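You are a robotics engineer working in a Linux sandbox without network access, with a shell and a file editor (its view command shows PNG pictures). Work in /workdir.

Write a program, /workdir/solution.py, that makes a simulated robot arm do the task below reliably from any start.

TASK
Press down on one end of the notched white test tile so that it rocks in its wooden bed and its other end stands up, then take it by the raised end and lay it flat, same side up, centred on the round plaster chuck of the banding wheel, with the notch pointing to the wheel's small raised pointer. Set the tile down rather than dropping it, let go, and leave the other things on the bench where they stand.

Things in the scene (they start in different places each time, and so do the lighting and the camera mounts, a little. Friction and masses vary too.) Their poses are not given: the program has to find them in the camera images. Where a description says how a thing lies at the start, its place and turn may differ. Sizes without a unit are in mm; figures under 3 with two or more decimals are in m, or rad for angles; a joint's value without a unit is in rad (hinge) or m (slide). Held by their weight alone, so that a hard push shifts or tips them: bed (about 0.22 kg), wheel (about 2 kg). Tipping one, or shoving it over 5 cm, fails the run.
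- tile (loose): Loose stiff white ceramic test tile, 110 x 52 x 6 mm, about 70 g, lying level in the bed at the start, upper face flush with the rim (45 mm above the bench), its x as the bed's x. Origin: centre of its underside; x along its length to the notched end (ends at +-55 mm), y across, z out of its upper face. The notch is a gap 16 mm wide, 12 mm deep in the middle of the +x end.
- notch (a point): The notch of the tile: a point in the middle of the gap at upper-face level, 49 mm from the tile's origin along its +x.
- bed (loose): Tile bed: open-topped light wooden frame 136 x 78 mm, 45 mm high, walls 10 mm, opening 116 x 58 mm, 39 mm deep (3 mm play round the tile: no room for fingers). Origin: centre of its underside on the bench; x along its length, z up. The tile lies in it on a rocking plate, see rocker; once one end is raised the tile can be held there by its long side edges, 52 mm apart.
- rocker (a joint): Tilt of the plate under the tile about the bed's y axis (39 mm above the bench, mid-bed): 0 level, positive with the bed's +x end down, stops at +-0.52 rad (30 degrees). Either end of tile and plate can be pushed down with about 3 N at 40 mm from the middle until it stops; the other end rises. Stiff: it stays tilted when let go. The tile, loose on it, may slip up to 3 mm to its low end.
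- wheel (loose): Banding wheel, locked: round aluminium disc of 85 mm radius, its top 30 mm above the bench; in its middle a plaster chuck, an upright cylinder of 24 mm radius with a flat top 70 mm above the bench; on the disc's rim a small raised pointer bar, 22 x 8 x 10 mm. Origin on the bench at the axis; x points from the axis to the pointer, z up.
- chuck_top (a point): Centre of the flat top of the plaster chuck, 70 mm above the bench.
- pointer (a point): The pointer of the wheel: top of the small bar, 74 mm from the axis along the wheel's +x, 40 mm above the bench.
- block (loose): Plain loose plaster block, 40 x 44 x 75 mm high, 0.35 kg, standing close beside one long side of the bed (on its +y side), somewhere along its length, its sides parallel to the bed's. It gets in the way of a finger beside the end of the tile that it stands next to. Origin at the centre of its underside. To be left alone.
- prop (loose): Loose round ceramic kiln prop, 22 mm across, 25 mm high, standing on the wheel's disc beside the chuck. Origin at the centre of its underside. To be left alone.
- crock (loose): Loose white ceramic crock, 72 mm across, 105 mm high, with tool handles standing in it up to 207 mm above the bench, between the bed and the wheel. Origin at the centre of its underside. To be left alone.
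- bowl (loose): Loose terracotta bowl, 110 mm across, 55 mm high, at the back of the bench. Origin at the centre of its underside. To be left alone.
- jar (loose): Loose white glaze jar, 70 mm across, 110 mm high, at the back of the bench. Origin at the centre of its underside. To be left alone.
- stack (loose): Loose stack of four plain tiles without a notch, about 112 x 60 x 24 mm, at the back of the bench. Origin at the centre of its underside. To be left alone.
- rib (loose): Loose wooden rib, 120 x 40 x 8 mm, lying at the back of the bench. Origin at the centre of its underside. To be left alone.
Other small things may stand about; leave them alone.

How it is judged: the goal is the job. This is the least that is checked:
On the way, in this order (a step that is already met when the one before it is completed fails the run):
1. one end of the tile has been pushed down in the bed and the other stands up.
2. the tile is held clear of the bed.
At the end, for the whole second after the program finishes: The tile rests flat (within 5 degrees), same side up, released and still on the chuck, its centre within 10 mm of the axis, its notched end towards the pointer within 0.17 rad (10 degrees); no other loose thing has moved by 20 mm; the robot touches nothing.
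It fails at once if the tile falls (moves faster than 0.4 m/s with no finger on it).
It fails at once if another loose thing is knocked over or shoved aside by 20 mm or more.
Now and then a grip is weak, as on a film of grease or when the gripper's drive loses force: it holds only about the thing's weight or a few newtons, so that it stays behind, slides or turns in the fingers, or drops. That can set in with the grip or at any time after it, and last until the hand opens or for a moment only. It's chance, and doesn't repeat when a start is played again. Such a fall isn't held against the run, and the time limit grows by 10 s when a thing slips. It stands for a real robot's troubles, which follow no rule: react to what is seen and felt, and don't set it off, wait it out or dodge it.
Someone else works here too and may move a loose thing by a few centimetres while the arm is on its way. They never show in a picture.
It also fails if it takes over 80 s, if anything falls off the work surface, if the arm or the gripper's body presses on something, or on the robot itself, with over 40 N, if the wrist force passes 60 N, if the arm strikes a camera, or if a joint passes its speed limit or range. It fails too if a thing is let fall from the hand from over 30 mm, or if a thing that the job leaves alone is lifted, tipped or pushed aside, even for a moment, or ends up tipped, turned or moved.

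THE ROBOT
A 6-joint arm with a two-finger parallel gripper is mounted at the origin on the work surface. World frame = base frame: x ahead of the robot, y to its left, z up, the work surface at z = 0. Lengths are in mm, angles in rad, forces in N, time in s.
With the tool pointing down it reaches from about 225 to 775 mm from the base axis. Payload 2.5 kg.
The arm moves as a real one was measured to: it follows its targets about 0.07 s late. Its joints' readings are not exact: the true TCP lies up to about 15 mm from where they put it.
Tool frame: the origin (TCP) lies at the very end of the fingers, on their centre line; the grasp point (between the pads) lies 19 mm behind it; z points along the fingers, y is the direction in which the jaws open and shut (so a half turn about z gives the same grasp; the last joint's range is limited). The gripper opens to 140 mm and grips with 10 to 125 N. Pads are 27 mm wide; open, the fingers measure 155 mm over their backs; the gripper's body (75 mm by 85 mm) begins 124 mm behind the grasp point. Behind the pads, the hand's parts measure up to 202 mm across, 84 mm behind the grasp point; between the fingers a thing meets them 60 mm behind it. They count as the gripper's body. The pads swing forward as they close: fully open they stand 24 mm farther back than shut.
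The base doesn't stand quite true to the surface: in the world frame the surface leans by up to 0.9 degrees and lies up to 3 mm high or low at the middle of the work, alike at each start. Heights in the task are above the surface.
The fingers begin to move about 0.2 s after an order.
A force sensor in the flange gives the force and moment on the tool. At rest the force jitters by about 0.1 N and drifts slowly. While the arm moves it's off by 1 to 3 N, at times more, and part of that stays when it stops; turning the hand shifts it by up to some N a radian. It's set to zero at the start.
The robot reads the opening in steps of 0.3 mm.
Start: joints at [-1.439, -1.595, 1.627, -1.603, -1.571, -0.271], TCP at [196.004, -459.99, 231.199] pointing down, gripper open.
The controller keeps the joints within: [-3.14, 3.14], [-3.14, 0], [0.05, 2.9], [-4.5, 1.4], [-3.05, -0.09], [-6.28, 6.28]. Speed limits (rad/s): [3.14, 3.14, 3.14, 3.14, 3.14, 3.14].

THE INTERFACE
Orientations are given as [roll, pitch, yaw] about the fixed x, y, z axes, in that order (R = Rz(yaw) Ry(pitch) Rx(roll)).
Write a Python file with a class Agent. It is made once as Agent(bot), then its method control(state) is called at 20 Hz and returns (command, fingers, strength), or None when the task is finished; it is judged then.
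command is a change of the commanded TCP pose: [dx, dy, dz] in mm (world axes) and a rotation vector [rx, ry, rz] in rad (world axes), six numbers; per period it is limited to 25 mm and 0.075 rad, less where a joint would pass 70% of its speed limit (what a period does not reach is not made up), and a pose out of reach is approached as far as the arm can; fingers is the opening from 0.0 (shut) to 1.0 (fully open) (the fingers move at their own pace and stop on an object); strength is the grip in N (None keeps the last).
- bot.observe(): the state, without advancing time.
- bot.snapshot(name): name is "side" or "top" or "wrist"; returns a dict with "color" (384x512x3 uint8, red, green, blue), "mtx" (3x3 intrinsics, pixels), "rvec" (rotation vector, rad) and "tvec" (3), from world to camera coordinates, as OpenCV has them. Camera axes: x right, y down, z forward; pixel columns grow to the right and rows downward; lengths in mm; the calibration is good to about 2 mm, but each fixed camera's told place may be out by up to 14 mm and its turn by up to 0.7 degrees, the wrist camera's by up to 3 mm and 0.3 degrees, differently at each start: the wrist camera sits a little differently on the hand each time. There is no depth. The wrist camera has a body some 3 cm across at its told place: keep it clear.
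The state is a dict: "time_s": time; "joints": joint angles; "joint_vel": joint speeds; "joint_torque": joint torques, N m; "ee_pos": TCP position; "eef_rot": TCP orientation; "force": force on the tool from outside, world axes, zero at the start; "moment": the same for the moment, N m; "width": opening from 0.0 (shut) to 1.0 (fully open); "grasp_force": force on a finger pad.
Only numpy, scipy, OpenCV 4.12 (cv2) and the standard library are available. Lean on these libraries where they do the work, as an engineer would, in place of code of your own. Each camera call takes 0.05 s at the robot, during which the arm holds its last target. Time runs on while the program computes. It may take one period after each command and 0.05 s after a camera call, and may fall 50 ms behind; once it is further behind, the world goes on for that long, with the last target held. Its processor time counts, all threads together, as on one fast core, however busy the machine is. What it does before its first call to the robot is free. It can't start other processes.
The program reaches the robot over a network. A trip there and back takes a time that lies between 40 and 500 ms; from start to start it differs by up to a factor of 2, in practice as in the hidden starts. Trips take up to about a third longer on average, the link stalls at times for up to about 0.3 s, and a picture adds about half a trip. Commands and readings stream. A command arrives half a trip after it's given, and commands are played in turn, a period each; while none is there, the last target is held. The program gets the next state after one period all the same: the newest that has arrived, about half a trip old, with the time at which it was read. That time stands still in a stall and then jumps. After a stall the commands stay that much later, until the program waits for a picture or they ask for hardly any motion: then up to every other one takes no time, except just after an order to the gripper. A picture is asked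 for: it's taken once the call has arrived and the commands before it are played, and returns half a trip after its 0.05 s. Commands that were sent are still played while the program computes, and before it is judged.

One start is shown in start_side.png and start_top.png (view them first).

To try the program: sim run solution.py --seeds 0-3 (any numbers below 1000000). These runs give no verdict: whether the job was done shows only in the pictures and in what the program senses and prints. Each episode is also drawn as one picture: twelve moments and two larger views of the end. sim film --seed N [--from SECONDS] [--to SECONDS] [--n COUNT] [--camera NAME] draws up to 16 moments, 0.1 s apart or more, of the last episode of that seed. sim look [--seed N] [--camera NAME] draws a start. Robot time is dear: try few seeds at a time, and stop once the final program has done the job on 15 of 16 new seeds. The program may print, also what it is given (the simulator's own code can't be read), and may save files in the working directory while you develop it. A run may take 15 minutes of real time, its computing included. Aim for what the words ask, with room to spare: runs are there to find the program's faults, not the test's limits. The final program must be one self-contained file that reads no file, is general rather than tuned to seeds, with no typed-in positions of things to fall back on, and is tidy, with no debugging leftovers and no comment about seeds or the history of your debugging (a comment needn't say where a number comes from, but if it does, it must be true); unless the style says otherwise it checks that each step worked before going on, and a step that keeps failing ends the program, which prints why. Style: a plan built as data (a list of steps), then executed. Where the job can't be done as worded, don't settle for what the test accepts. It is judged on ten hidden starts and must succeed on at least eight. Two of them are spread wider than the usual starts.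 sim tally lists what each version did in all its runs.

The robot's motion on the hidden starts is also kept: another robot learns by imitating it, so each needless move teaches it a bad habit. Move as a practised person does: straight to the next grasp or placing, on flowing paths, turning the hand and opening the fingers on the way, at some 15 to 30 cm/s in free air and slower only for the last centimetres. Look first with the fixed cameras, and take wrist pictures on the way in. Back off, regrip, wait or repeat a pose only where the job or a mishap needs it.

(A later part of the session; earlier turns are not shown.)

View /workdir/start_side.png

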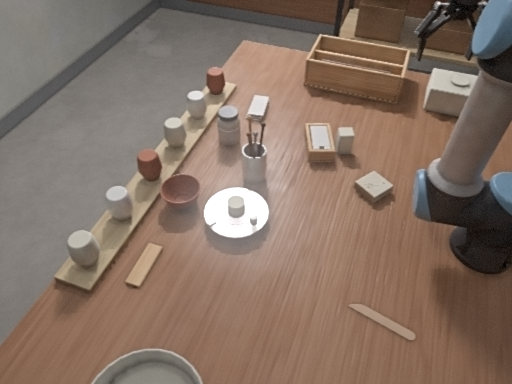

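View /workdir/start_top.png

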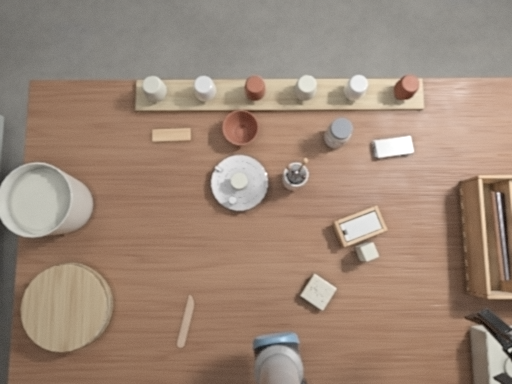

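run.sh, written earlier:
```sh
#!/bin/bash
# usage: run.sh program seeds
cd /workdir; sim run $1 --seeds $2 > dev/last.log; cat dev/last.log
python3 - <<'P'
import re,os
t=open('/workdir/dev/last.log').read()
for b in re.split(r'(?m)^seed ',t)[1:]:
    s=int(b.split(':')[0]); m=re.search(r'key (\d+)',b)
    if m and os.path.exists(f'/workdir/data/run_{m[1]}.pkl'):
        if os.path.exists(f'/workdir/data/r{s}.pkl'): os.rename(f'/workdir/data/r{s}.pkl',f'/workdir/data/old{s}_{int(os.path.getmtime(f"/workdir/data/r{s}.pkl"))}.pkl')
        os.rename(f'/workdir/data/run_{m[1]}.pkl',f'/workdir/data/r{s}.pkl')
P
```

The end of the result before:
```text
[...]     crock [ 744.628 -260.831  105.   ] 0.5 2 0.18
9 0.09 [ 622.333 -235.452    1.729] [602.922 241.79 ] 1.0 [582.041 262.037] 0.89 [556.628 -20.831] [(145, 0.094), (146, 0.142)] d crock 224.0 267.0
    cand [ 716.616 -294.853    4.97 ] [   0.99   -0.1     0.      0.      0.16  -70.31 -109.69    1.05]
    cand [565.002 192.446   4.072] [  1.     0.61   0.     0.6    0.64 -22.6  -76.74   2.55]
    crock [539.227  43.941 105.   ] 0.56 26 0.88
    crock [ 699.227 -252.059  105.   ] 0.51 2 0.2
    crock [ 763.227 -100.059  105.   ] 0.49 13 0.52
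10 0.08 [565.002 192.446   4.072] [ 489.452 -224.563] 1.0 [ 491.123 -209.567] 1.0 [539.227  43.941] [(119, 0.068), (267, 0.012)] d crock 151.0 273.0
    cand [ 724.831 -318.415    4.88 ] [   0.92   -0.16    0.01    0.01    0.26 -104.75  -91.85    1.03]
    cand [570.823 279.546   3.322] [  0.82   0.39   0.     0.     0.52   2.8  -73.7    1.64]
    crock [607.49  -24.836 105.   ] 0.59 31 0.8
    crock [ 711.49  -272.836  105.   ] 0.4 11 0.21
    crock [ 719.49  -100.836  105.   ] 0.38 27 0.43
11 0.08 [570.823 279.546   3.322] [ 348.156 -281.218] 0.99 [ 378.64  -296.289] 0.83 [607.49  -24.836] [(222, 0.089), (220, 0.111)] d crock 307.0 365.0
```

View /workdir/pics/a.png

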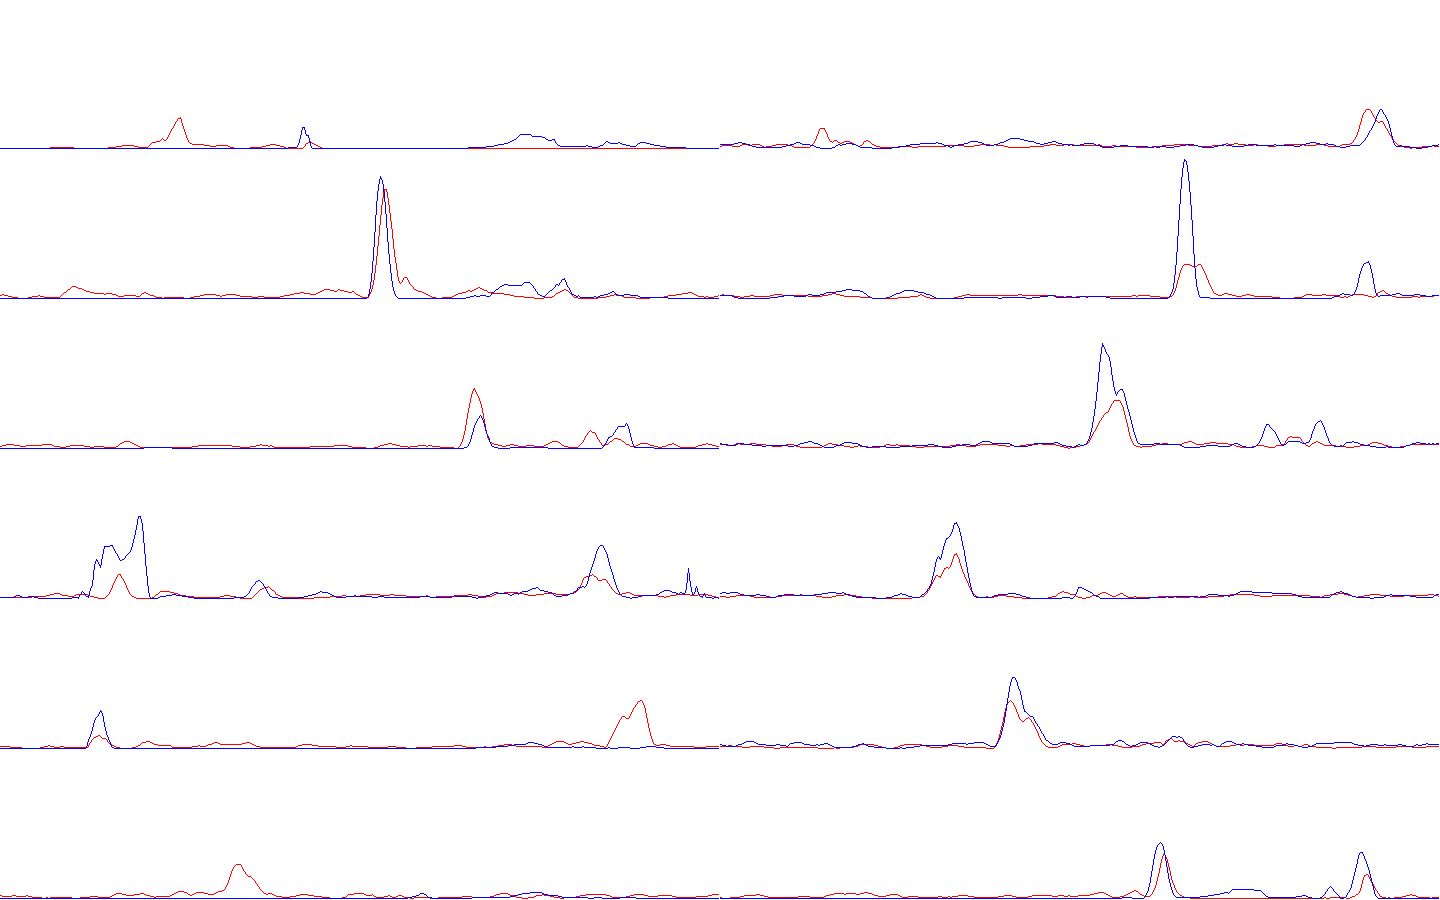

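```bash
cd /workdir/dev; python3 - <<'E'
s=open('part1.py').read()
s=s.replace('''def greyness(colors):''','''def pallor(colors):
    """High for white, near 0 for wood, light or dark."""
    return 2 * colors[..., 2] - colors[..., 0]


def greyness(colors):''')
s=s.replace("(10, 10, FIXED, 0.2, FIXED, FIXED), (4, 2, 2))","(10, 10, FIXED, 0.2, FIXED, FIXED),\n                                  (5, 3, 2), pallor)")
a=s.index('def find_block'); b=s.index('def find_bed')
s=s[:a]+'''def find_block(view, bed):
    """The centre of the block's top in the bed's frame, and how clearly it shows."""
    area = Map(view, bed[:2], (180, 180), bed[2] - PIVOT_Z + BLOCK_Z, whiteness)
    to_bed = np.linalg.inv(frame(bed))
    local = apply(to_bed, area.points)
    beside = (abs(local[..., 0]) < 110) & (abs(abs(local[..., 1]) - 80) < 30)
    scores = np.where(beside, area.rectangles(20, 22, bed[3]), 0)
    cell = area.peaks(scores, 1)[0]
    pixel = np.linalg.norm(view.centre - bed[:3]) / view.mtx[0, 0]
    top, _ = fit_edges(view, BLOCK_EDGES, np.r_[area.points[cell], bed[3], 0, 0],
                       (10, 10, FIXED, 0.05, FIXED, FIXED), (round(12 / pixel), 3, 2))
    return apply(to_bed, [top[:3]])[0], scores[cell]


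'''+s[b:]
s=s.replace("DISC_EDGES = circle","""BLOCK_EDGES = np.concatenate(
    [edge((-17, 22 * side, 0), (17, 22 * side, 0), (0, side, 0)) for side in (1, -1)]
    + [edge((20 * end, -19, 0), (20 * end, 19, 0), (end, 0, 0)) for end in (1, -1)])
DISC_EDGES = circle""")
open('part1.py','w').write(s)
E
cat > t3.py <<'E'
from util import *; import part1; from part1 import *
part1.DEBUG=True
ims=[]
for s in range(12):
    d=load(s); v=View.of(d['top'])
    print(s);bed=find_bed(v,(520,0),(300,520)); b,_=find_block(v,bed); print('  ',b)
    im=cv2.resize(d['top']['color'][...,::-1],None,fx=5,fy=5,interpolation=cv2.INTER_CUBIC)
    for q in v.project(apply(frame(bed),np.r_[TILE_EDGES[:,0],BLOCK_EDGES[:,0]+b,[[49,0,6]]])): cv2.circle(im,tuple(int(x) for x in (q+.5)*5),1,(0,255,0),-1)
    u,w=(v.project(bed[None,:3])[0]*5).astype(int); ims.append(im[w-200:w+200,u-200:u+200])
cv2.imwrite('../pics/a.png',np.vstack([np.hstack(ims[i*4:i*4+4]) for i in range(3)]))
E
python3 t3.py
```

View /workdir/pics/a.png

```text
0
    cand [768.453 253.422   5.045] [   0.87   -0.1     0.      0.      0.18  -81.89 -101.52    0.95]
    cand [521.116 307.616   3.24 ] [  1.     0.53   0.     0.54   0.62  42.44 -76.13   2.46]
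   [-42.438  76.132  36.   ]
1
    cand [ 715.354 -277.443    4.697] [   0.82   -0.14    0.      0.      0.15 -104.02 -121.77    0.84]
    cand [ 491.181 -156.464    2.818] [ 1.    0.62  0.27  0.    0.57 27.14 70.4   2.15]
   [27.141 70.404 36.001]
2
    cand [ 779.685 -305.223    4.695] [   0.86   -0.11    0.      0.      0.34 -101.49  -83.47    1.09]
    cand [465.338 223.114   3.717] [  1.     0.49   0.     0.56   0.74 -16.04 -74.14   2.6 ]
   [16.04  74.136 36.001]
3
    cand [760.307 316.515   4.687] [  1.    -0.15   0.     0.     0.14  89.1  -86.52   0.99]
    cand [ 564.646 -345.27     0.519] [ 1.    0.4   0.5   0.01  0.51  9.27 78.38  2.31]
   [ 9.271 78.379 35.997]
4
    cand [ 719.299 -303.911    4.561] [   1.     -0.16    0.      0.      0.17    3.56 -112.31    1.01]
    cand [501.252 342.03    3.634] [  1.     0.44   0.01   0.55   0.54 -25.97 -78.62   2.4 ]
   [25.969 78.622 36.002]
5
    cand [727.972 310.184   4.722] [   0.89   -0.18    0.      0.01    0.09   95.72 -108.85    0.81]
    cand [ 462.09  -222.199    4.922] [  0.78   0.67   0.     0.     0.54 -55.54 -77.78   1.63]
   [55.538 77.775 36.   ]
6
    cand [ 774.245 -309.835    4.632] [  1.    -0.11   0.     0.01   0.29 -95.97 -85.91   1.19]
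    cand [597.419 308.479   5.489] [  1.     0.57   0.     0.33   0.54 -43.93 -78.47   2.16]
   [43.933 78.472 35.998]
7
    cand [747.469 279.45    5.036] [   0.92   -0.11    0.      0.      0.19 -106.33 -102.09    1.  ]
    cand [ 556.202 -301.369    4.56 ] [  1.     0.83   0.     0.18   0.43   4.9  -74.35   1.92]
   [-4.899 74.349 35.999]
8
    cand [775.871 277.376   4.668] [   0.94   -0.12    0.      0.      0.25   79.81 -103.95    1.07]
    cand [490.655 209.274   1.8  ] [  1.     0.56   0.6    0.     0.63 -33.63  78.13   2.53]
   [-33.633  78.132  35.999]
9
    cand [ 758.723 -302.778    4.553] [   0.86   -0.07    0.      0.      0.23  -83.52 -113.82    1.03]
    cand [ 622.334 -235.473    1.729] [ 1.    0.64  0.49  0.    0.51 29.3  81.14  2.3 ]
    cand [ 281.074 -216.869    0.388] [  0.74  -0.05   0.     0.     0.26  50.38 107.83   0.95]
   [29.296 81.145 35.999]
10
    cand [ 716.622 -294.787    4.971] [   1.     -0.1     0.      0.      0.16  -70.9  -112.61    1.05]
    cand [564.98  192.464   4.072] [  1.     0.61   0.     0.6    0.64 -22.79 -77.47   2.55]
   [22.786 77.466 36.   ]
11
    cand [ 724.841 -318.323    4.878] [   0.91   -0.16    0.01    0.01    0.26 -105.63  -93.09    1.01]
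    cand [557.642 277.109   3.327] [  1.     0.42   0.     0.5    0.52  10.5  -76.     2.32]
   [-10.503  75.996  36.001]
```

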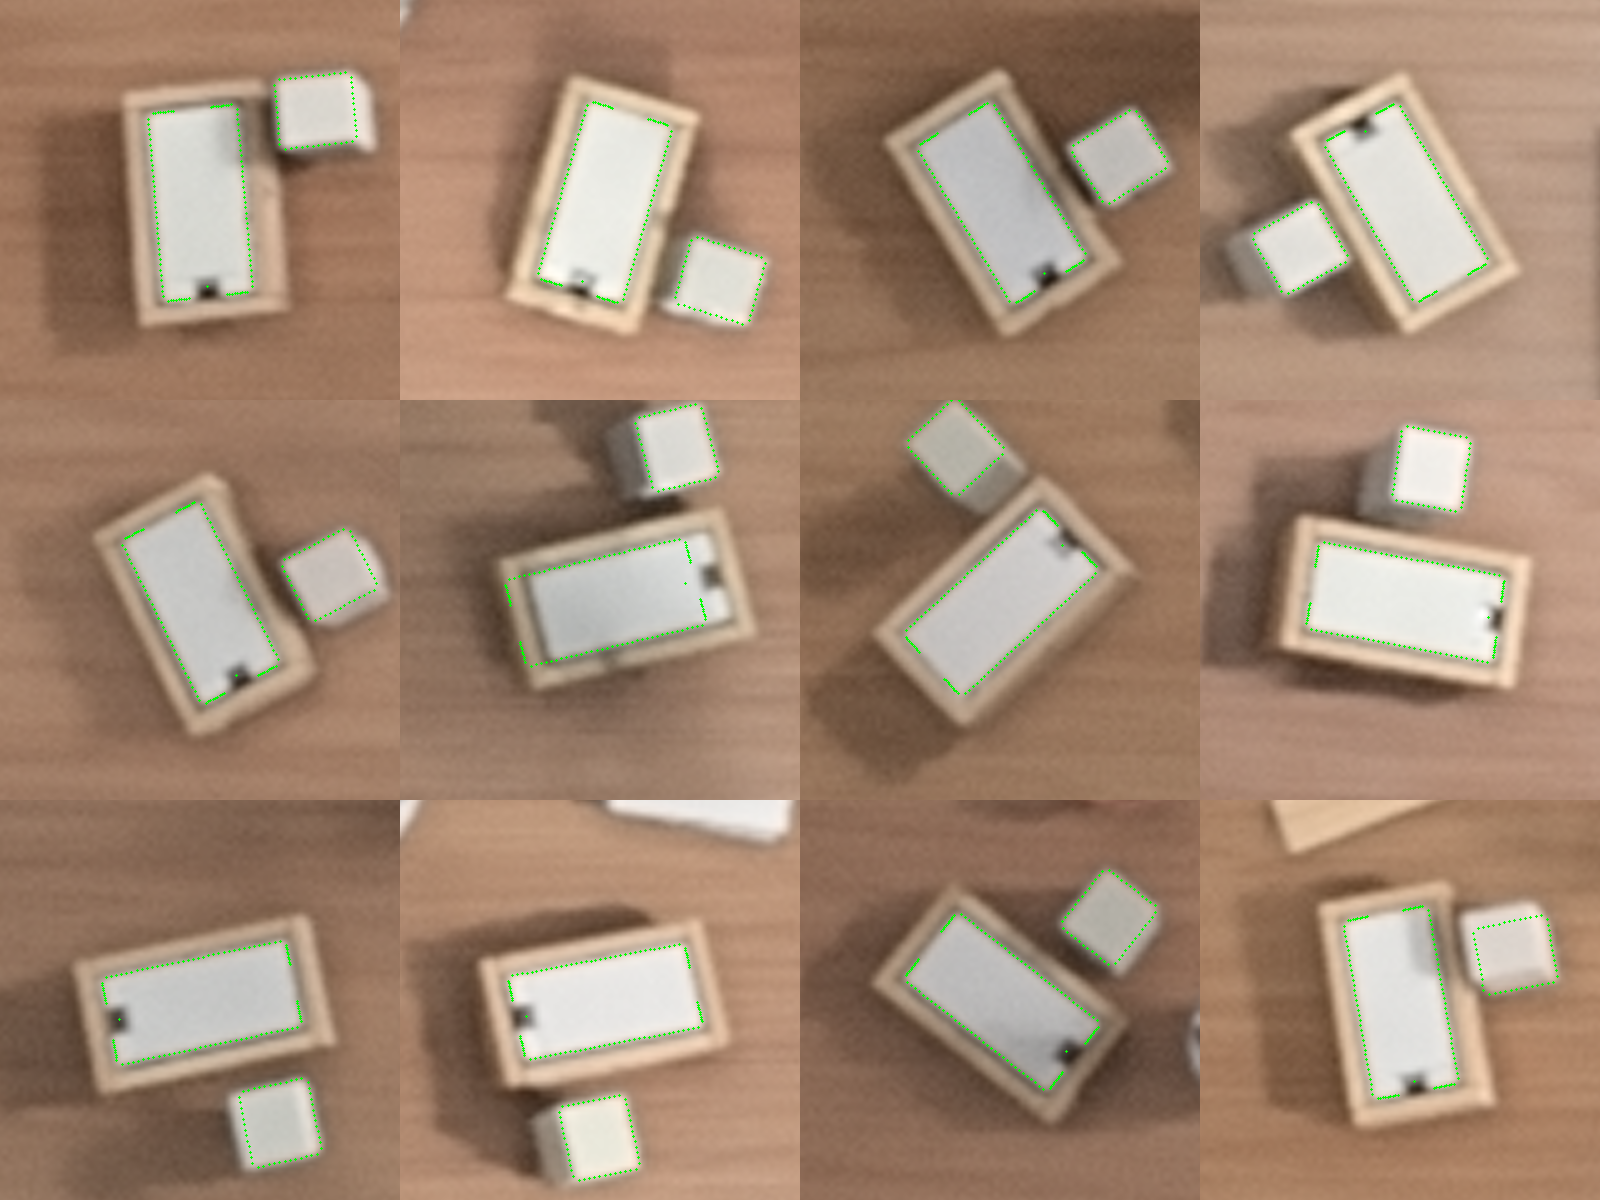

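```bash
cd /workdir/dev; python3 - <<'E'
s=open('part1.py').read()
s=s.replace('''def tile_guesses(''','''def fit_tile(view, guess, spread, reaches, feature=blueness, either_way=False):
    """Fit the tile's outline from several starts along its length, where a guess is least sure."""
    fits = []
    for x in (0, -12, 12):
        fits.append(fit_edges(view, TILE_EDGES, shifted(guess, x), spread, reaches, feature, either_way))
        if fits[-1].support > 0.9:
            break
    return max(fits, key=lambda fit: fit.support)


def tile_guesses(''')
s=s.replace('''fit_edges(view, TILE_EDGES, guess, (10, 10, FIXED, 0.2, FIXED, FIXED),
                                  (5, 3, 2), pallor)''','''fit_tile(view, guess, (10, 10, FIXED, 0.2, FIXED, FIXED), (5, 3, 2), pallor)''')
s=s.replace("(46 * end, 52 * end)","(48 * end, 53 * end)")
s=s.replace("\n\nDEBUG = False\n","")
s='\n'.join(l for l in s.split('\n') if 'DEBUG' not in l)
s=s.replace("FIXED = 1e-3","FIXED = 1e-4")
open('part1.py','w').write(s)
E
cat > part2.py <<'E'

# ---------------------------------------------------------------- paths

CRUISE, TURN_RATE, JOINT_RATE, ACCELERATION = 280.0, 1.35, 1.8, 800.0
POSE_SCALE = np.array([1, 1, 1, 100, 100, 100.0])


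def joint_angles(poses):
    """Inverse kinematics of the arm, elbow up. Out of reach, the elbow angle comes out as 0."""
    shoulder_z, upper_arm, forearm, side_offset, wrist, tool = 163.0, 425.0, 392.0, 134.0, 100.0, 343.9
    hand = frame(poses)
    x_axis, y_axis, z_axis, tcp = (hand[:, :3, k] for k in range(4))
    centre = tcp + tool * z_axis
    base = np.arctan2(centre[:, 1], centre[:, 0]) - np.arcsin(
        np.minimum(side_offset / np.hypot(centre[:, 0], centre[:, 1]), 1))
    ahead = np.c_[np.cos(base), np.sin(base), 0 * base]
    across = np.c_[-np.sin(base), np.cos(base), 0 * base]
    link = np.cross(across, z_axis)
    link /= np.linalg.norm(link, axis=1, keepdims=True)
    reach, height = ((centre - wrist * link) * ahead).sum(1), (centre - wrist * link)[:, 2] - shoulder_z
    elbow = np.arccos(np.clip(
        (reach ** 2 + height ** 2 - upper_arm ** 2 - forearm ** 2) / (2 * upper_arm * forearm), -1, 1))
    shoulder = -np.arctan2(height, reach) - np.arctan2(forearm * np.sin(elbow),
                                                       upper_arm + forearm * np.cos(elbow))
    wrist_1 = -np.arctan2(link[:, 2], (link * ahead).sum(1)) - np.pi / 2 - shoulder - elbow
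    wrist_2 = -np.arccos(-(z_axis * across).sum(1))
    unwound = base - poses[:, 3]
    wrist_3 = unwound + wrap(np.arctan2(-(y_axis * link).sum(1) * -1, (x_axis * link).sum(1)) - unwound)
    return np.c_[base, shoulder, elbow, wrist_1, wrist_2, wrist_3]


def reachable(poses):
    joints = joint_angles(np.atleast_2d(poses))
    return bool(np.all((joints[:, 2] > 0.35) & (joints[:, 2] < 2.7) & (abs(joints[:, 5]) < 6.1)))


def curve(waypoints, blend, spacing):
    """Evenly spaced poses along the waypoints, with the corners rounded off."""
    points = np.array(waypoints) * POSE_SCALE
    t = np.linspace(0, 1, 41)[:, None]
    line = [points[:1]]
    for before, corner, after in zip(points, points[1:], points[2:]):
        enter, leave = (corner + (p - corner) * min(blend / (np.linalg.norm(p - corner) + 1e-9), 0.5)
                        for p in (before, after))
        line.append((1 - t) ** 2 * enter + 2 * t * (1 - t) * corner + t ** 2 * leave)
    line = np.concatenate(line + [points[-1:]])
    travel = np.r_[0, np.cumsum(np.linalg.norm(np.diff(line, axis=0), axis=1))]
    even = np.linspace(0, travel[-1], int(travel[-1] / spacing) + 4)
    return np.stack([np.interp(even, travel, column) for column in line.T], 1) / POSE_SCALE


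def timed(waypoints, blend, gentle_start=False, gentle_end=False, end_speed=0.0):
    """One pose per period along the waypoints, as fast as the speed limits allow."""
    poses = curve(waypoints, blend, 1.0)
    steps = np.diff(poses, axis=0)
    lengths = np.linalg.norm(steps * POSE_SCALE, axis=1) + 1e-9
    travel = np.r_[0, np.cumsum(lengths)]
    durations = np.max([np.linalg.norm(steps[:, :3], axis=1) / CRUISE,
                        np.linalg.norm(steps[:, 3:], axis=1) / TURN_RATE,
                        abs(np.diff(joint_angles(poses), axis=0)).max(1) / JOINT_RATE], axis=0) + 1e-9
    headings = steps * POSE_SCALE / lengths[:, None]
    curvature = np.linalg.norm(np.diff(headings, axis=0), axis=1) / lengths[1:] + 1e-9
    speeds = np.r_[0, np.minimum((lengths / durations)[1:], np.sqrt(ACCELERATION / curvature)), end_speed]
    if gentle_start:
        speeds = np.minimum(speeds, 50 + 5 * travel)
    if gentle_end:
        speeds = np.minimum(speeds, 35 + 6 * (travel[-1] - travel))
    gain = 2 * ACCELERATION * travel
    squares = np.minimum(np.minimum.accumulate(speeds ** 2 - gain) + gain,
                         np.minimum.accumulate((speeds ** 2 + gain)[::-1])[::-1] - gain)
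    speeds = np.sqrt(np.maximum(squares, 1e-6))
    times = np.r_[0, np.cumsum(2 * lengths / (speeds[1:] + speeds[:-1]))]
    ticks = np.linspace(0, times[-1], int(np.ceil(times[-1] / PERIOD)) + 1)[1:]
    return np.stack([np.interp(ticks, times, column) for column in poses.T], 1)


def hand_points(opening, held=None):
    """Points on the outside of the hand, its camera and the tile it holds, in the hand frame."""
    parts = finger_parts(opening) + [box((-42, 0, 42), (-42, 0, 42), (143, 170, 200)),
                                     box((55, 99), (-5, 25), (210,))]
    parts += [(part[:4] + part[4:6].repeat(2, 0)) / 2 for part in parts[2:4]]
    if held is not None:
        parts.append(apply(frame(held), box(np.linspace(-55, 55, 5), (-26, 26), (0,))))
    return np.concatenate(parts)


def crock_clearance(poses, points, crock, doubt=0.0):
    """Least distance from the crock and its splayed handles, whose place is in doubt by so much."""
    world = apply(frame(np.atleast_2d(poses)), points)
    radius = np.interp(world[..., 2], (CROCK_RIM_Z, CROCK_TOP_Z), (37, 50)) + doubt
    sideways = np.linalg.norm(world[..., :2] - crock, axis=-1) - radius
    return np.maximum(sideways, world[..., 2] - CROCK_TOP_Z).min()


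def nearest_turns(pose, yaw):
    """The same pose with its yaw wound either way from the given one, the shorter turn first."""
    turn = wrap(pose[3] - yaw)
    return [np.r_[pose[:3], yaw + t, pose[4:]] for t in (turn, turn - np.copysign(2 * np.pi, turn))]


def length(waypoints):
    return np.linalg.norm(np.diff(waypoints, axis=0) * POSE_SCALE, axis=1).sum()


def arches(start, goal):
    """Waypoint lists from start to goal, direct or arched, the shortest first."""
    routes = [[start, goal]]
    for z, rise, fall in product(range(160, 311, 25), (0.0, 0.15, 0.35), (1.0, 0.85, 0.65)):
        if z > min(start[2], goal[2]):
            vias = [start + share * (goal - start) for share in (rise, fall)]
            vias = [raised(via, z - via[2]) for via, end in zip(vias, (start, goal)) if z > end[2] + 5]
            routes.append([start, *vias, goal])
    return sorted(routes, key=length)
E
cat > t4.py <<'E'
from util import *
exec(open('part1.py').read()+open('part2.py').read())
S=[st for s in (0,1) for _,st,_ in run(s)[0]][::12]
y=-1.17;P=[]
for st in S:
    p=pose_of(frame([*st['ee_pos'],*st['eef_rot'][::-1]])@np.diag([1.,-1,-1,1]),st['joints'][0]-st['joints'][5]); P.append(p)
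print(abs(joint_angles(np.array(P))-[s['joints'] for s in S]).max(0))
E
python3 t4.py
```

```text
[0. 0. 0. 0. 0. 0.]
```

```bash
cd /workdir/dev; python3 - <<'E'
s=open('part2.py').read()
s=s.replace("np.arctan2(-(y_axis * link).sum(1) * -1,","np.arctan2((y_axis * link).sum(1),")
s=s.replace("- crock, axis=-1)","- crock[:2], axis=-1)").replace("world[..., 2] - CROCK_TOP_Z","height - CROCK_TOP_Z").replace("    radius = np.interp(world[..., 2],","    height = world[..., 2] - crock[2]\n    radius = np.interp(height,")
s+='''

def clear_route(head, tail, points, crock):
    """The shortest way from the head's waypoints to the tail's that stays in reach and off the crock.

    It keeps a wide berth where the two ends allow one. None if there is no way.
    """
    for doubt in (30, 15, 0, -15, -30):
        if crock_clearance(np.array(head + tail), points, crock, doubt) < CROCK_MARGIN:
            continue
        for arch in arches(head[-1], tail[0]):
            waypoints = head[:-1] + arch + tail[1:]
            poses = curve(waypoints, WIDE_BLEND, 15.0)
            if crock_clearance(poses, points, crock, doubt) >= CROCK_MARGIN and reachable(poses):
                return waypoints
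    return None
'''
s=s.replace("POSE_SCALE = np","WIDE_BLEND, TIGHT_BLEND, CROCK_MARGIN = 90.0, 30.0, 15.0\nPOSE_SCALE = np")
open('part2.py','w').write(s)
E
cat > part3.py <<'E'


# ---------------------------------------------------------------- the job

GRIP_FORCE = 40.0
TILE_WIDTH, READY_OPENING = 2 * TILE_HALF_WIDTH, 70.0
PRESS_X = 39.0
GRASP_X = -39.0
HOVER_HEIGHT = 25.0
MAX_FAILURES = 3

Step = namedtuple("Step", "name action")


class Setback(Exception):
    """A step did not work. The remedy names the plan to go on with; without one the program ends."""

    def __init__(self, reason, remedy=None):
        super().__init__(reason)
        self.remedy = remedy


def press_stroke(tilt):
    """How far the shut fingers go down to tilt the tile, which bears on the pads' inner edge."""
    return (PRESS_X - PAD_HALF_WIDTH) * np.tan(tilt) - TILE_THICKNESS * (1 / np.cos(tilt) - 1)


def grasp_pose(tile, lean, lowest_z, x=GRASP_X):
    """The hand on the tile's side edges, the pads reaching past its underside but not below lowest_z."""
    skew = lean - tile[4]
    tips = shifted(tile, x, 0, -max(1.5 + PAD_HALF_WIDTH * abs(np.sin(skew)), 3.0), pitch=skew)
    corners = apply(frame(tips), box((-PAD_HALF_WIDTH, PAD_HALF_WIDTH), (-30, 30), (0,)))
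    tips = raised(tips, max(lowest_z - corners[:, 2].min(), 0))
    return shifted(tips, z=-pad_setback(TILE_WIDTH))


def relative(pose, origin):
    return pose_of(np.linalg.inv(frame(origin)) @ frame(pose))


class Agent:
    def __init__(self, bot):
        self.bot = bot
        self.state = None
        self.pose = None                # commanded pose of the hand
        self.opening = FULL_OPENING     # commanded opening of the fingers
        self.told_mount = None          # hand to wrist camera, as the robot tells it
        self.mount = None               # the same, corrected on the fingertips
        self.lens = None                # the wrist camera's intrinsics
        self.bed = self.tile = self.wheel = self.crock = None
        self.notch = 1
        self.grasp = None               # where the hand takes the tile
        self.held = None                # the tile's pose in the hand
        self.carry_route = None
        self.plans = self.build_plans()
        self.commands = self.execute(self.plans["job"])

    def build_plans(self):
        """The job as a list of steps, and the plans that take over after a setback."""
        place = [Step("line up over the chuck", self.line_up),
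                 Step("set the tile down", self.set_down),
                 Step("let go", self.let_go)]
        take = [Step("take the tile", self.take),
                Step("carry it to the wheel", self.carry)] + place
        rock = [Step("go to the bed", self.go_to_bed),
                Step("press one end down", self.press),
                Step("go to the raised end", self.go_to_raised_end)] + take
        return {"job": [Step("look over the bench", self.survey)] + rock,
                "rock": rock,
                "retake": rock[2:],
                "place": place,
                }

    def execute(self, plan):
        steps, failures = list(plan), Counter()
        while steps:
            step = steps.pop(0)
            try:
                yield from step.action()
            except Setback as setback:
                failures[step.name] += 1
                if setback.remedy is None or failures[step.name] >= MAX_FAILURES:
                    print(f"Giving up at '{step.name}': {setback}.")
                    return
                print(f"Setback at '{step.name}': {setback}.")
                steps = list(self.plans[setback.remedy])
        print("The tile lies on the chuck.")

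    def control(self, state):
        self.state = state
        return next(self.commands, None)

    # ------------------------------------------------------------ sensing

    @property
    def width(self):
        return self.state["width"] * FULL_OPENING

    def read_pose(self):
        """The hand's pose in the newest reading."""
        roll, pitch, yaw = self.state["eef_rot"]
        joints = self.state["joints"]
        return pose_of(frame([*self.state["ee_pos"], yaw, pitch, roll + np.pi]), joints[0] - joints[5])

    def hand_view(self, image, opening):
        """A wrist picture with the hand frame as its world, and the fingers masked."""
        view = View(image, self.lens, self.mount)
        for part in finger_parts(opening):
            view.hide(part)
        return view

    def look(self):
        """Take a wrist picture. Returns it twice: in the world frame and in the hand frame."""
        told = View.of(self.bot.snapshot("wrist"))
        self.state = self.bot.observe()
        hand = np.linalg.inv(told.extrinsic) @ self.told_mount
        if np.linalg.norm(hand[:3, 3] - self.pose[:3]) > 5:
            self.pose = pose_of(hand, self.pose[3])
        in_hand = self.hand_view(told.image, self.width)
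        in_world = View(told.image, self.lens, self.mount @ np.linalg.inv(hand))
        in_world.hidden = in_hand.hidden.copy()
        return in_world, in_hand

    def feel_tile(self):
        if self.width < TILE_WIDTH - 10:
            raise Setback("the tile has slipped out of the fingers", "retake")

    # ------------------------------------------------------------ moving

    def command(self, pose):
        turn = Rotation.from_matrix(frame(pose)[:3, :3] @ frame(self.pose)[:3, :3].T).as_rotvec()
        change, self.pose = np.r_[pose[:3] - self.pose[:3], turn], pose
        return change, self.opening / FULL_OPENING, GRIP_FORCE

    def follow(self, waypoints, blend=WIDE_BLEND, watch=None, **profile):
        """Move along waypoints, calling watch each period. If it raises a setback, brake first."""
        poses = timed(waypoints, blend, **profile)
        for index, pose in enumerate(poses):
            try:
                if watch:
                    watch()
            except Setback:
                for at in index - 1 + np.cumsum((0.8, 0.6, 0.4, 0.2)):
                    yield self.command(np.array([np.interp(at, range(len(poses)), c) for c in poses.T]))
                raise
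            yield self.command(pose)

    def wait_for(self, condition, seconds):
        """Stand until the readings meet a condition; returns whether they did in time."""
        deadline = self.state["time_s"] + seconds
        while not condition():
            if self.state["time_s"] > deadline:
                return False
            yield self.command(self.pose)
        return True

    def route(self, head, tail, points):
        """A clear route, turning the hand the shorter way round if the wrist allows it."""
        for goal in nearest_turns(tail[0], head[-1][3]):
            wound = [pose + goal - tail[0] for pose in tail]
            waypoints = reachable(wound) and clear_route(head, wound, points, self.crock)
            if waypoints:
                return waypoints
        return None

    def travel(self, tail, points, **options):
        waypoints = self.route([self.pose], tail, points)
        if waypoints is None:
            raise Setback("there is no clear way within the arm's reach")
        yield from self.follow(waypoints, **options)

    # ------------------------------------------------------------ poses of the job

    def tile_goal(self):
        return self.wheel + [0, 0, CHUCK_Z, 0 if self.notch > 0 else np.pi, 0, 0]

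    def place_pose(self, held):
        return pose_of(frame(self.tile_goal()) @ np.linalg.inv(frame(held)), self.pose[3])

    def choose_grasp(self, tile, lowest_z):
        """Share the tile's tilt between grasping and placing, unless the crock or the reach object."""
        def merit(lean):
            grasp = grasp_pose(tile, lean, lowest_z)
            place = self.place_pose(relative(tile, grasp))
            poses = np.array([grasp, raised(grasp, 90), place, raised(place, 70)])
            room = crock_clearance(poses, hand_points(READY_OPENING), self.crock)
            bend = joint_angles(poses)[:, 2].min()
            return min(room, 35) + 200 * min(bend, 0.55) - 40 * abs(lean - tile[4] / 2)
        return grasp_pose(tile, max(np.linspace(0, tile[4], 7), key=merit), lowest_z)

    def wheel_viewpoints(self, place):
        """Poses near the placing pose from which the pointer shows beside the held tile."""
        view = self.hand_view(np.zeros((384, 512, 3)), TILE_WIDTH)
        view.hide(apply(frame(self.held), TILE_CORNERS))
        pointer = apply(frame(self.wheel), box((50, 74, 98), (-24, 0, 24), (POINTER_Z,)))
        poses = np.array([place + [radius * np.cos(a), radius * np.sin(a), height, 0, 0, 0] for height, radius, a
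                          in product((95, 140, 185), (80, 115, 150), np.radians(range(0, 360, 20)))])
        shows = view.sees(apply(np.linalg.inv(frame(poses)), pointer)).all(1)
        return poses[shows & (joint_angles(poses)[:, 2] > 0.45)]

    def plan_carry(self, head):
        """The shortest route on to a viewpoint that lies on the way in to the chuck."""
        place, points = self.place_pose(self.held), hand_points(TILE_WIDTH, self.held)
        viewpoints = sorted(self.wheel_viewpoints(place), key=lambda pose: length([head[-1], pose, place]))
        best = {}
        for pose in viewpoints:
            if pose[2] not in best and crock_clearance(pose, points, self.crock, 30) >= CROCK_MARGIN:
                best[pose[2]] = pose
        routes = [(self.route(head, [pose], points), self.route([pose], [raised(place, 70)], points))
                  for pose in best.values()]
        routes = [(length(there) + length(onward), there) for there, onward in routes if there and onward]
        if not routes:
            raise Setback("there is no clear way to the wheel within the arm's reach")
        return min(routes, key=lambda route: route[0])[1]

    # ------------------------------------------------------------ steps

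    def survey(self):
        """Find bed, wheel and crock from above, and the wrist camera's true mount from the open pads."""
        self.pose = self.read_pose()
        top, wrist = (View.of(self.bot.snapshot(name)) for name in ("top", "wrist"))
        self.lens, self.told_mount = wrist.mtx, wrist.extrinsic @ frame(self.pose)
        pads = fit_edges(View(wrist.image, self.lens, self.told_mount), OPEN_PAD_EDGES, np.zeros(6),
                         (3, 3, 3, FIXED, FIXED, FIXED), (6, 3, 2), lambda colors: -colors[..., 0])
        self.mount = self.told_mount @ frame(pads.pose) if pads.support > 0.6 else self.told_mount

        workspace = (520, 0), (300, 520)
        bed, wheel = find_bed(top, *workspace), find_wheel(top, *workspace, 0.0, FIXED)
        if bed is None or wheel.support < 0.5:
            raise Setback("the bed or the wheel is not to be seen", "job")
        crock = find_crock(top, bed, wheel.pose)
        if crock is None:
            raise Setback("the crock is not to be seen", "job")
        self.wheel = wheel.pose
        self.wheel[3] = BEARINGS[pointer_evidence(top, wheel.pose).argmax()]
        self.crock = np.r_[crock, 15.0]     # the bench may lie this high in the arm's readings
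        self.notch = 1 if find_block(top, bed)[0][0] > 0 else -1
        self.bed = bed if self.notch > 0 else shifted(bed, yaw=np.pi)
        yield from ()

    def go_to_bed(self):
        """Come in over the bed with the fingers shutting, and find the tile in a wrist picture."""
        self.opening = 0.0
        yield from self.travel([shifted(self.bed, x=-20, z=100)], hand_points(READY_OPENING))
        view, _ = self.look()
        fits = [fit_tile(view, guess, (10, 10, 10, 0.2, 0.01, 0.01), (10, 5), pallor)
                for guess in tile_guesses(view, self.bed[:2], (80, 80), self.bed[2], 2)]
        fits = [fit_edges(view, TILE_EDGES, fit.pose, (5, 5, 5, 0.1, 0.01, 0.01), (3, 2)) for fit in fits]
        bed, support = max(fits, key=lambda fit: fit.support)
        self.note("bed", bed, support, bed - self.bed)
        if support < 0.6:
            raise Setback("the tile is not to be seen in its bed", "rock")
        bed[3:] = self.pose[3] + wrap(2 * (bed[3] - self.pose[3])) / 2, 0, 0
        self.crock = np.r_[self.crock[:2], bed[2] - PIVOT_Z]
        self.wheel[2] = bed[2] - PIVOT_Z
        self.bed = bed
        block, clarity = find_block(view, bed)
        self.note("block", block, clarity, self.notch)

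    def press(self):
        """Push the end beside the block down to its stop, reckoning the stroke from first touch."""
        if not (yield from self.wait_for(lambda: self.width < 3, 2.0)):
            raise Setback("the fingers do not shut", "rock")
        face = shifted(self.bed, x=PRESS_X, z=TILE_THICKNESS)
        yield from self.follow([self.pose, raised(face, 35), raised(face, 5)], gentle_end=True, end_speed=35)
        stroke, touch_z = press_stroke(FULL_TILT), None
        free_z, free_force = self.state["ee_pos"][2], self.state["force"][2]
        for _ in range(round(4.0 / PERIOD)):
            z, force = self.state["ee_pos"][2], self.state["force"][2] - free_force
            if touch_z is None and self.state["grasp_force"] > 0.8:
                touch_z = float(np.clip(face[2], z + 0.3, max(free_z, z + 0.3)))
            free_z = z
            goal_z = touch_z - stroke if touch_z is not None else min(face[2] - stroke + 3, z - 2)
            if force > 20 or z < face[2] - stroke - 6 or (touch_z is not None and self.pose[2] < goal_z + 0.05):
                break
            yield self.command(raised(self.pose, -np.clip(self.pose[2] - goal_z, 0, 1.5)))
        self.note("touch", touch_z, face[2], self.pose[2])
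        if touch_z is None:
            yield from self.follow([self.pose, raised(face, 50)])
            raise Setback("the fingers did not meet the tile", "rock")
        self.bed[2] = touch_z - TILE_THICKNESS
        self.tile = shifted(shifted(self.bed, pitch=FULL_TILT), x=1.0)

    def go_to_raised_end(self):
        """Rise out of the bed, open on the way, and check in a picture that the other end stands up."""
        rim_z = self.bed[2] + RIM_Z - PIVOT_Z

        def open_when_out():
            if self.pose[2] > rim_z + 5:
                self.opening = READY_OPENING

        viewpoint = shifted(self.choose_grasp(self.tile, rim_z + 3), z=45)
        if self.pose[2] < rim_z:
            yield from self.follow([self.pose, raised(self.pose, 55), viewpoint], watch=open_when_out)
        else:
            self.opening = READY_OPENING
            yield from self.travel([viewpoint], hand_points(READY_OPENING))
        view, _ = self.look()
        edges = TILE_EDGES[TILE_EDGES[:, 0, 0] < 35]
        tilted, level = (fit_edges(view, edges, guess, (2, 2, 0.7, 0.05, 0.05, FIXED), (5, 3, 2))
                         for guess in (self.tile, self.bed))
        self.note("tilted", relative(tilted.pose, self.bed), tilted.support, relative(level.pose, self.bed), level.support)
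        if tilted.support < 0.6 or tilted.pose[4] < 0.4:
            raise Setback("the tile's end does not stand up", "rock")
        self.tile = tilted.pose
        self.grasp = self.choose_grasp(self.tile, rim_z + 3)

    def take(self):
        """Close on the tile's side edges, and check the opening and the grip."""
        grasp = nearest_turns(self.grasp, self.pose[3])[0]
        yield from self.follow([self.pose, shifted(grasp, z=20), grasp], gentle_end=True)
        self.opening = 0.0
        yield self.command(self.pose)
        self.held = relative(self.tile, self.pose)
        self.held[[1, 3, 5]] = 0
        self.carry_route = self.plan_carry([self.pose, raised(self.pose, 90)])
        firm = yield from self.wait_for(
            lambda: self.state["grasp_force"] > 0.6 * GRIP_FORCE and abs(self.width - TILE_WIDTH) < 5, 1.5)
        if not firm:
            self.opening = READY_OPENING
            yield from self.wait_for(lambda: self.width > READY_OPENING - 5, 1.5)
            raise Setback("the grip is not firm", "retake")

    def carry(self):
        """Lift the tile out, carry it past the crock, and find wheel and pointer in a picture."""
        yield from self.follow(self.carry_route, watch=self.feel_tile, gentle_start=True)
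        view = self.look_past_tile()
        wheel, support = find_wheel(view, self.wheel[:2], (110, 110), self.wheel[2], 10)
        if support < 0.5:
            raise Setback("the wheel is not to be seen")
        evidence = pointer_evidence(view, wheel)
        wheel[3] = pointer_bearing(view, wheel, BEARINGS[evidence.argmax()])
        self.note("wheel", wheel, support, wheel - self.wheel, evidence.max())
        self.wheel = wheel

    def look_past_tile(self):
        """Take a wrist picture, measure how the tile sits in the hand, and mask it."""
        view, in_hand = self.look()
        self.feel_tile()
        held, support = fit_edges(in_hand, TILE_EDGES, self.held, (3, 1, 3, 0.01, 0.05, 0.01), (5, 3, 2),
                                  either_way=True)
        self.note("held", held, support, held - self.held, notch_contrast(in_hand, held), self.notch)
        if support > 0.5:
            self.held = held
        in_hand.hide(apply(frame(self.held), TILE_CORNERS))
        view.hidden = in_hand.hidden
        return view

    def line_up(self):
        """Come down to just above the chuck and measure tile and wheel once more."""
        place = self.place_pose(self.held)
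        yield from self.travel([raised(place, 70), raised(place, HOVER_HEIGHT)],
                               hand_points(TILE_WIDTH, self.held), watch=self.feel_tile)
        view = self.look_past_tile()
        wheel, support = fit_disc(view, self.wheel, 5, (8, 4, 2))
        self.note("wheel2", wheel, support, wheel - self.wheel)
        self.wheel = wheel

    def set_down(self):
        """Lower the tile, the last millimetres never far ahead of the readings, until it bears."""
        place = self.place_pose(self.held)
        forces = []

        def watch():
            self.feel_tile()
            if self.state["ee_pos"][2] > place[2] + 1.5:
                forces.append(self.state["force"][2])

        yield from self.follow([self.pose, raised(place, 10), raised(place, 1.0)], watch=watch, gentle_end=True)
        for _ in range(round(5.0 / PERIOD)):
            watch()
            z = self.state["ee_pos"][2]
            if self.state["force"][2] > np.median(forces[-12:]) + 3.0 and z < place[2] + 4:
                self.note("laid", z - place[2], self.pose[2] - place[2], self.state["force"][2] - np.median(forces[-12:]))
                return
            if z < place[2] - 7:
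                break
            yield self.command(raised(self.pose, -np.clip(self.pose[2] - (min(z, place[2] + 1) - 1.5), 0, 0.5)))
        raise Setback("the tile does not come to rest on the chuck", "place")

    def let_go(self):
        """Open, draw the hand up, and check in a picture how the tile lies."""
        self.opening = READY_OPENING
        if not (yield from self.wait_for(lambda: self.width > TILE_WIDTH + 6, 2.0)):
            raise Setback("the fingers do not open")
        yield from self.follow([self.pose, raised(self.pose, 65)], gentle_start=True)
        view, _ = self.look()
        tile, support = fit_edges(view, TILE_EDGES, self.tile_goal(), (5, 5, 2, 0.1, 0.02, 0.02), (6, 3, 2),
                                  either_way=True)
        view.hide(apply(frame(tile), TILE_CORNERS))
        self.wheel = fit_disc(view, self.wheel, 2, (4, 2)).pose
        error = relative(tile, self.tile_goal())
        self.note("final", error, support)

    def note(self, *what):
        pass
E
cat > wrap.py <<'E'

import pickle, time
np.set_printoptions(precision=3,suppress=True,linewidth=170)
_Agent=Agent
class _Bot:
    def __init__(s,bot,ag): s.bot=bot; s.ag=ag
    def observe(s): return s.bot.observe()
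    def snapshot(s,n):
        d=s.bot.snapshot(n); a=s.ag
        a.shots.append((a.tag,n,d,s.bot.observe(),{k:np.copy(getattr(a,k)) for k in('pose','bed','tile','wheel','crock','held','notch','mount','told_mount','lens')})); return d
class Agent(_Agent):
    def __init__(s,bot):
        s.shots=[]; s.log=[]; s.tag=''; s.real=bot; s.weak=False
        super().__init__(_Bot(bot,s))
        for p in s.plans.values():
            for i,st in enumerate(p): p[i]=st._replace(action=s.tagged(st))
    def tagged(s,st):
        def f():
            s.tag=st.action.__name__; s.times.append('%s %.1f'%(s.tag,s.state['time_s'])); return (yield from st.action())
        return f
    times=[]
    def note(s,*w): print('%.2f'%s.state['time_s'],*[round(float(x),3) if isinstance(x,(float,np.floating)) else x for x in w])
    def control(s,st):
        try: r=super().control(st)
        except Exception:
            import traceback; print(traceback.format_exc()); r=None
        r=s.tamper(r) if r is not None else r
        s.log.append((s.tag,st,s.pose.copy(),s.opening))
        w=40<st['width']*140<54 and st['grasp_force']<20 and s.tag in('carry','line_up','set_down')
        if w and not s.weak: print('%.2f WEAK force'%st['time_s'],st['grasp_force'])
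        s.weak=w
        if r is None:
            key='%d'%(abs(s.shots[0][2]['tvec'][0])*1000); print('key',key,', '.join(s.times))
            s.bot.snapshot('top')
            pickle.dump((s.log,s.shots),open('/workdir/data/run_%s.pkl'%key,'wb'))
        return r
    def tamper(s,r): return r
E
cat part1.py part2.py part3.py wrap.py > dbg.py; rm ../data/r?.pkl.bak 2>/dev/null; mv ../data/r0.pkl ../data/e0.pkl; mv ../data/r1.pkl ../data/e1.pkl; ./run.sh dev/dbg.py 0-2
```

```text
seed 0: ran (15.92 s, 0.12 s of it while the program computed)
  peaks (forces smoothed over 0.04 s; joint_speed as a share of its limit): {'wrist_N': 18.39, 'joint_speed': 0.31}
  printed:
    4.30 bed [514.508 305.492  48.751   0.109  -0.002  -0.   ] 1.0 [-6.608 -2.125  9.751 -6.273 -0.002 -0.   ]
    4.30 block [ 41.481 -75.41   36.   ] 0.771 -1
    5.75 touch 54.751 54.751 41.065
    6.90 tilted [-1.356  0.07  -0.183 -0.016  0.502  0.   ] 0.921 [ 0.843  0.133 -0.01  -0.015 -0.002  0.   ] 0.75
    11.01 held [38.858  0.295 -3.244  0.002  0.243 -0.   ] 0.554 [-0.126  0.295 -0.489  0.002 -0.008 -0.   ] [0.    0.081] -1
    11.01 wheel [ 593.439 -301.144   12.477    1.457    0.      -0.   ] 0.927 [-0.338 -1.159  2.726 -0.113  0.    -0.   ] 0.263
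    12.46 held [42.224  0.164 -5.287  0.005  0.231 -0.   ] 0.6 [ 3.366 -0.13  -2.043  0.004 -0.012  0.   ] [0.    0.122] -1
    12.46 wheel2 [ 591.756 -299.721   10.292    1.457    0.      -0.   ] 0.962 [-1.683  1.423 -2.185  0.    -0.    -0.   ]
    13.02 laid 2.247 -0.5 8.093
    14.32 final [ 5.577  0.728  1.242 -0.001  0.    -0.006] 0.915
    The tile lies on the chuck.
    key 51573 survey 0.0, go_to_bed 0.0, press 4.3, go_to_raised_end 5.8, take 6.9, carry 7.9, line_up 11.0, set_down 12.5, let_go 13.0
seed 1: ran (14.04 s, 0.12 s of it while the program computed)
  peaks (forces smoothed over 0.04 s; joint_speed as a share of its limit): {'wrist_N': 14.7, 'joint_speed': 0.56}
  printed:
    2.81 bed [ 505.093 -179.764   50.822    2.816    0.       0.001] 1.0 [ 13.913 -23.3    11.822  -0.002   0.      0.001]
    2.81 block [27.89  70.206 36.   ] 0.733 1
    4.21 touch 56.822 56.822 43.136
    5.30 tilted [-2.508 -0.298 -0.068  0.008  0.539 -0.   ] 0.934 [ 1.215 -0.206 -0.09  -0.018 -0.008  0.   ] 0.697
    9.44 held [38.325 -0.181 -2.331 -0.001  0.264  0.001] 0.831 [-0.624 -0.181  0.914 -0.001 -0.005  0.001] [0.012 0.   ] 1
    9.44 wheel [603.489 311.101   6.078   5.716  -0.     -0.   ] 0.986 [ 15.706 -16.5    -5.744   0.061  -0.     -0.   ] 0.252
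    10.78 held [38.569 -0.383 -4.517 -0.001  0.276  0.002] 0.807 [ 0.244 -0.201 -2.187  0.     0.012  0.001] [0. 0.] 1
    10.78 wheel2 [602.639 311.893   5.873   5.716  -0.     -0.   ] 0.943 [-0.85   0.792 -0.205 -0.     0.     0.   ]
    11.32 laid 1.36 -0.5 9.467
    12.50 final [-2.098  0.609  2.122  0.009 -0.004 -0.002] 0.783
    The tile lies on the chuck.
    key 79839 survey 0.0, go_to_bed 0.0, press 2.8, go_to_raised_end 4.2, take 5.3, carry 6.2, line_up 9.4, set_down 10.8, let_go 11.3
seed 2: ran (15.98 s, 0.2 s of it while the program computed)
  peaks (forces smoothed over 0.04 s; joint_speed as a share of its limit): {'wrist_N': 33.32, 'joint_speed': 0.42}
  printed:
    4.31 bed [458.408 219.824  47.732   0.572  -0.002  -0.002] 1.0 [-6.929 -3.29   8.732 -3.145 -0.002 -0.002]
    4.31 block [15.56  72.635 36.   ] 0.785 1
    5.80 touch 53.732 53.732 40.046
    6.96 tilted [-3.208 -0.061 -0.163 -0.005  0.538  0.   ] 0.934 [ 0.65  -0.259 -0.053 -0.024  0.002  0.   ] 0.697
    11.00 held [38.533  0.743  0.443  0.003  0.249 -0.001] 0.812 [-0.417  0.743  3.667  0.003 -0.019 -0.001] [0.    0.015] 1
    11.00 wheel [ 440.38  -326.621   10.954    3.473   -0.      -0.   ] 0.955 [-7.645 -0.998  2.221  0.122 -0.    -0.   ] 0.341
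    12.47 held [38.424  0.645  0.594  0.004  0.243 -0.   ] 0.765 [-0.109 -0.098  0.152  0.001 -0.007  0.   ] [0.005 0.   ] 1
    12.47 wheel2 [ 440.103 -326.569   10.02     3.473   -0.      -0.   ] 0.846 [-0.277  0.052 -0.934 -0.     0.    -0.   ]
    13.02 laid 3.411 -0.5 33.262
    14.38 final [-0.862  0.868  2.482  0.012 -0.004 -0.002] 0.679
    The tile lies on the chuck.
    key 37736 survey 0.0, go_to_bed 0.0, press 4.3, go_to_raised_end 5.8, take 7.0, carry 8.0, line_up 11.0, set_down 12.5, let_go 13.0
seed 0 drawn, picture: /workdir/pics/film_21_0.png
seed 1 drawn, picture: /workdir/pics/film_21_1.png
seed 2 drawn, picture: /workdir/pics/film_21_2.png
3 run
```

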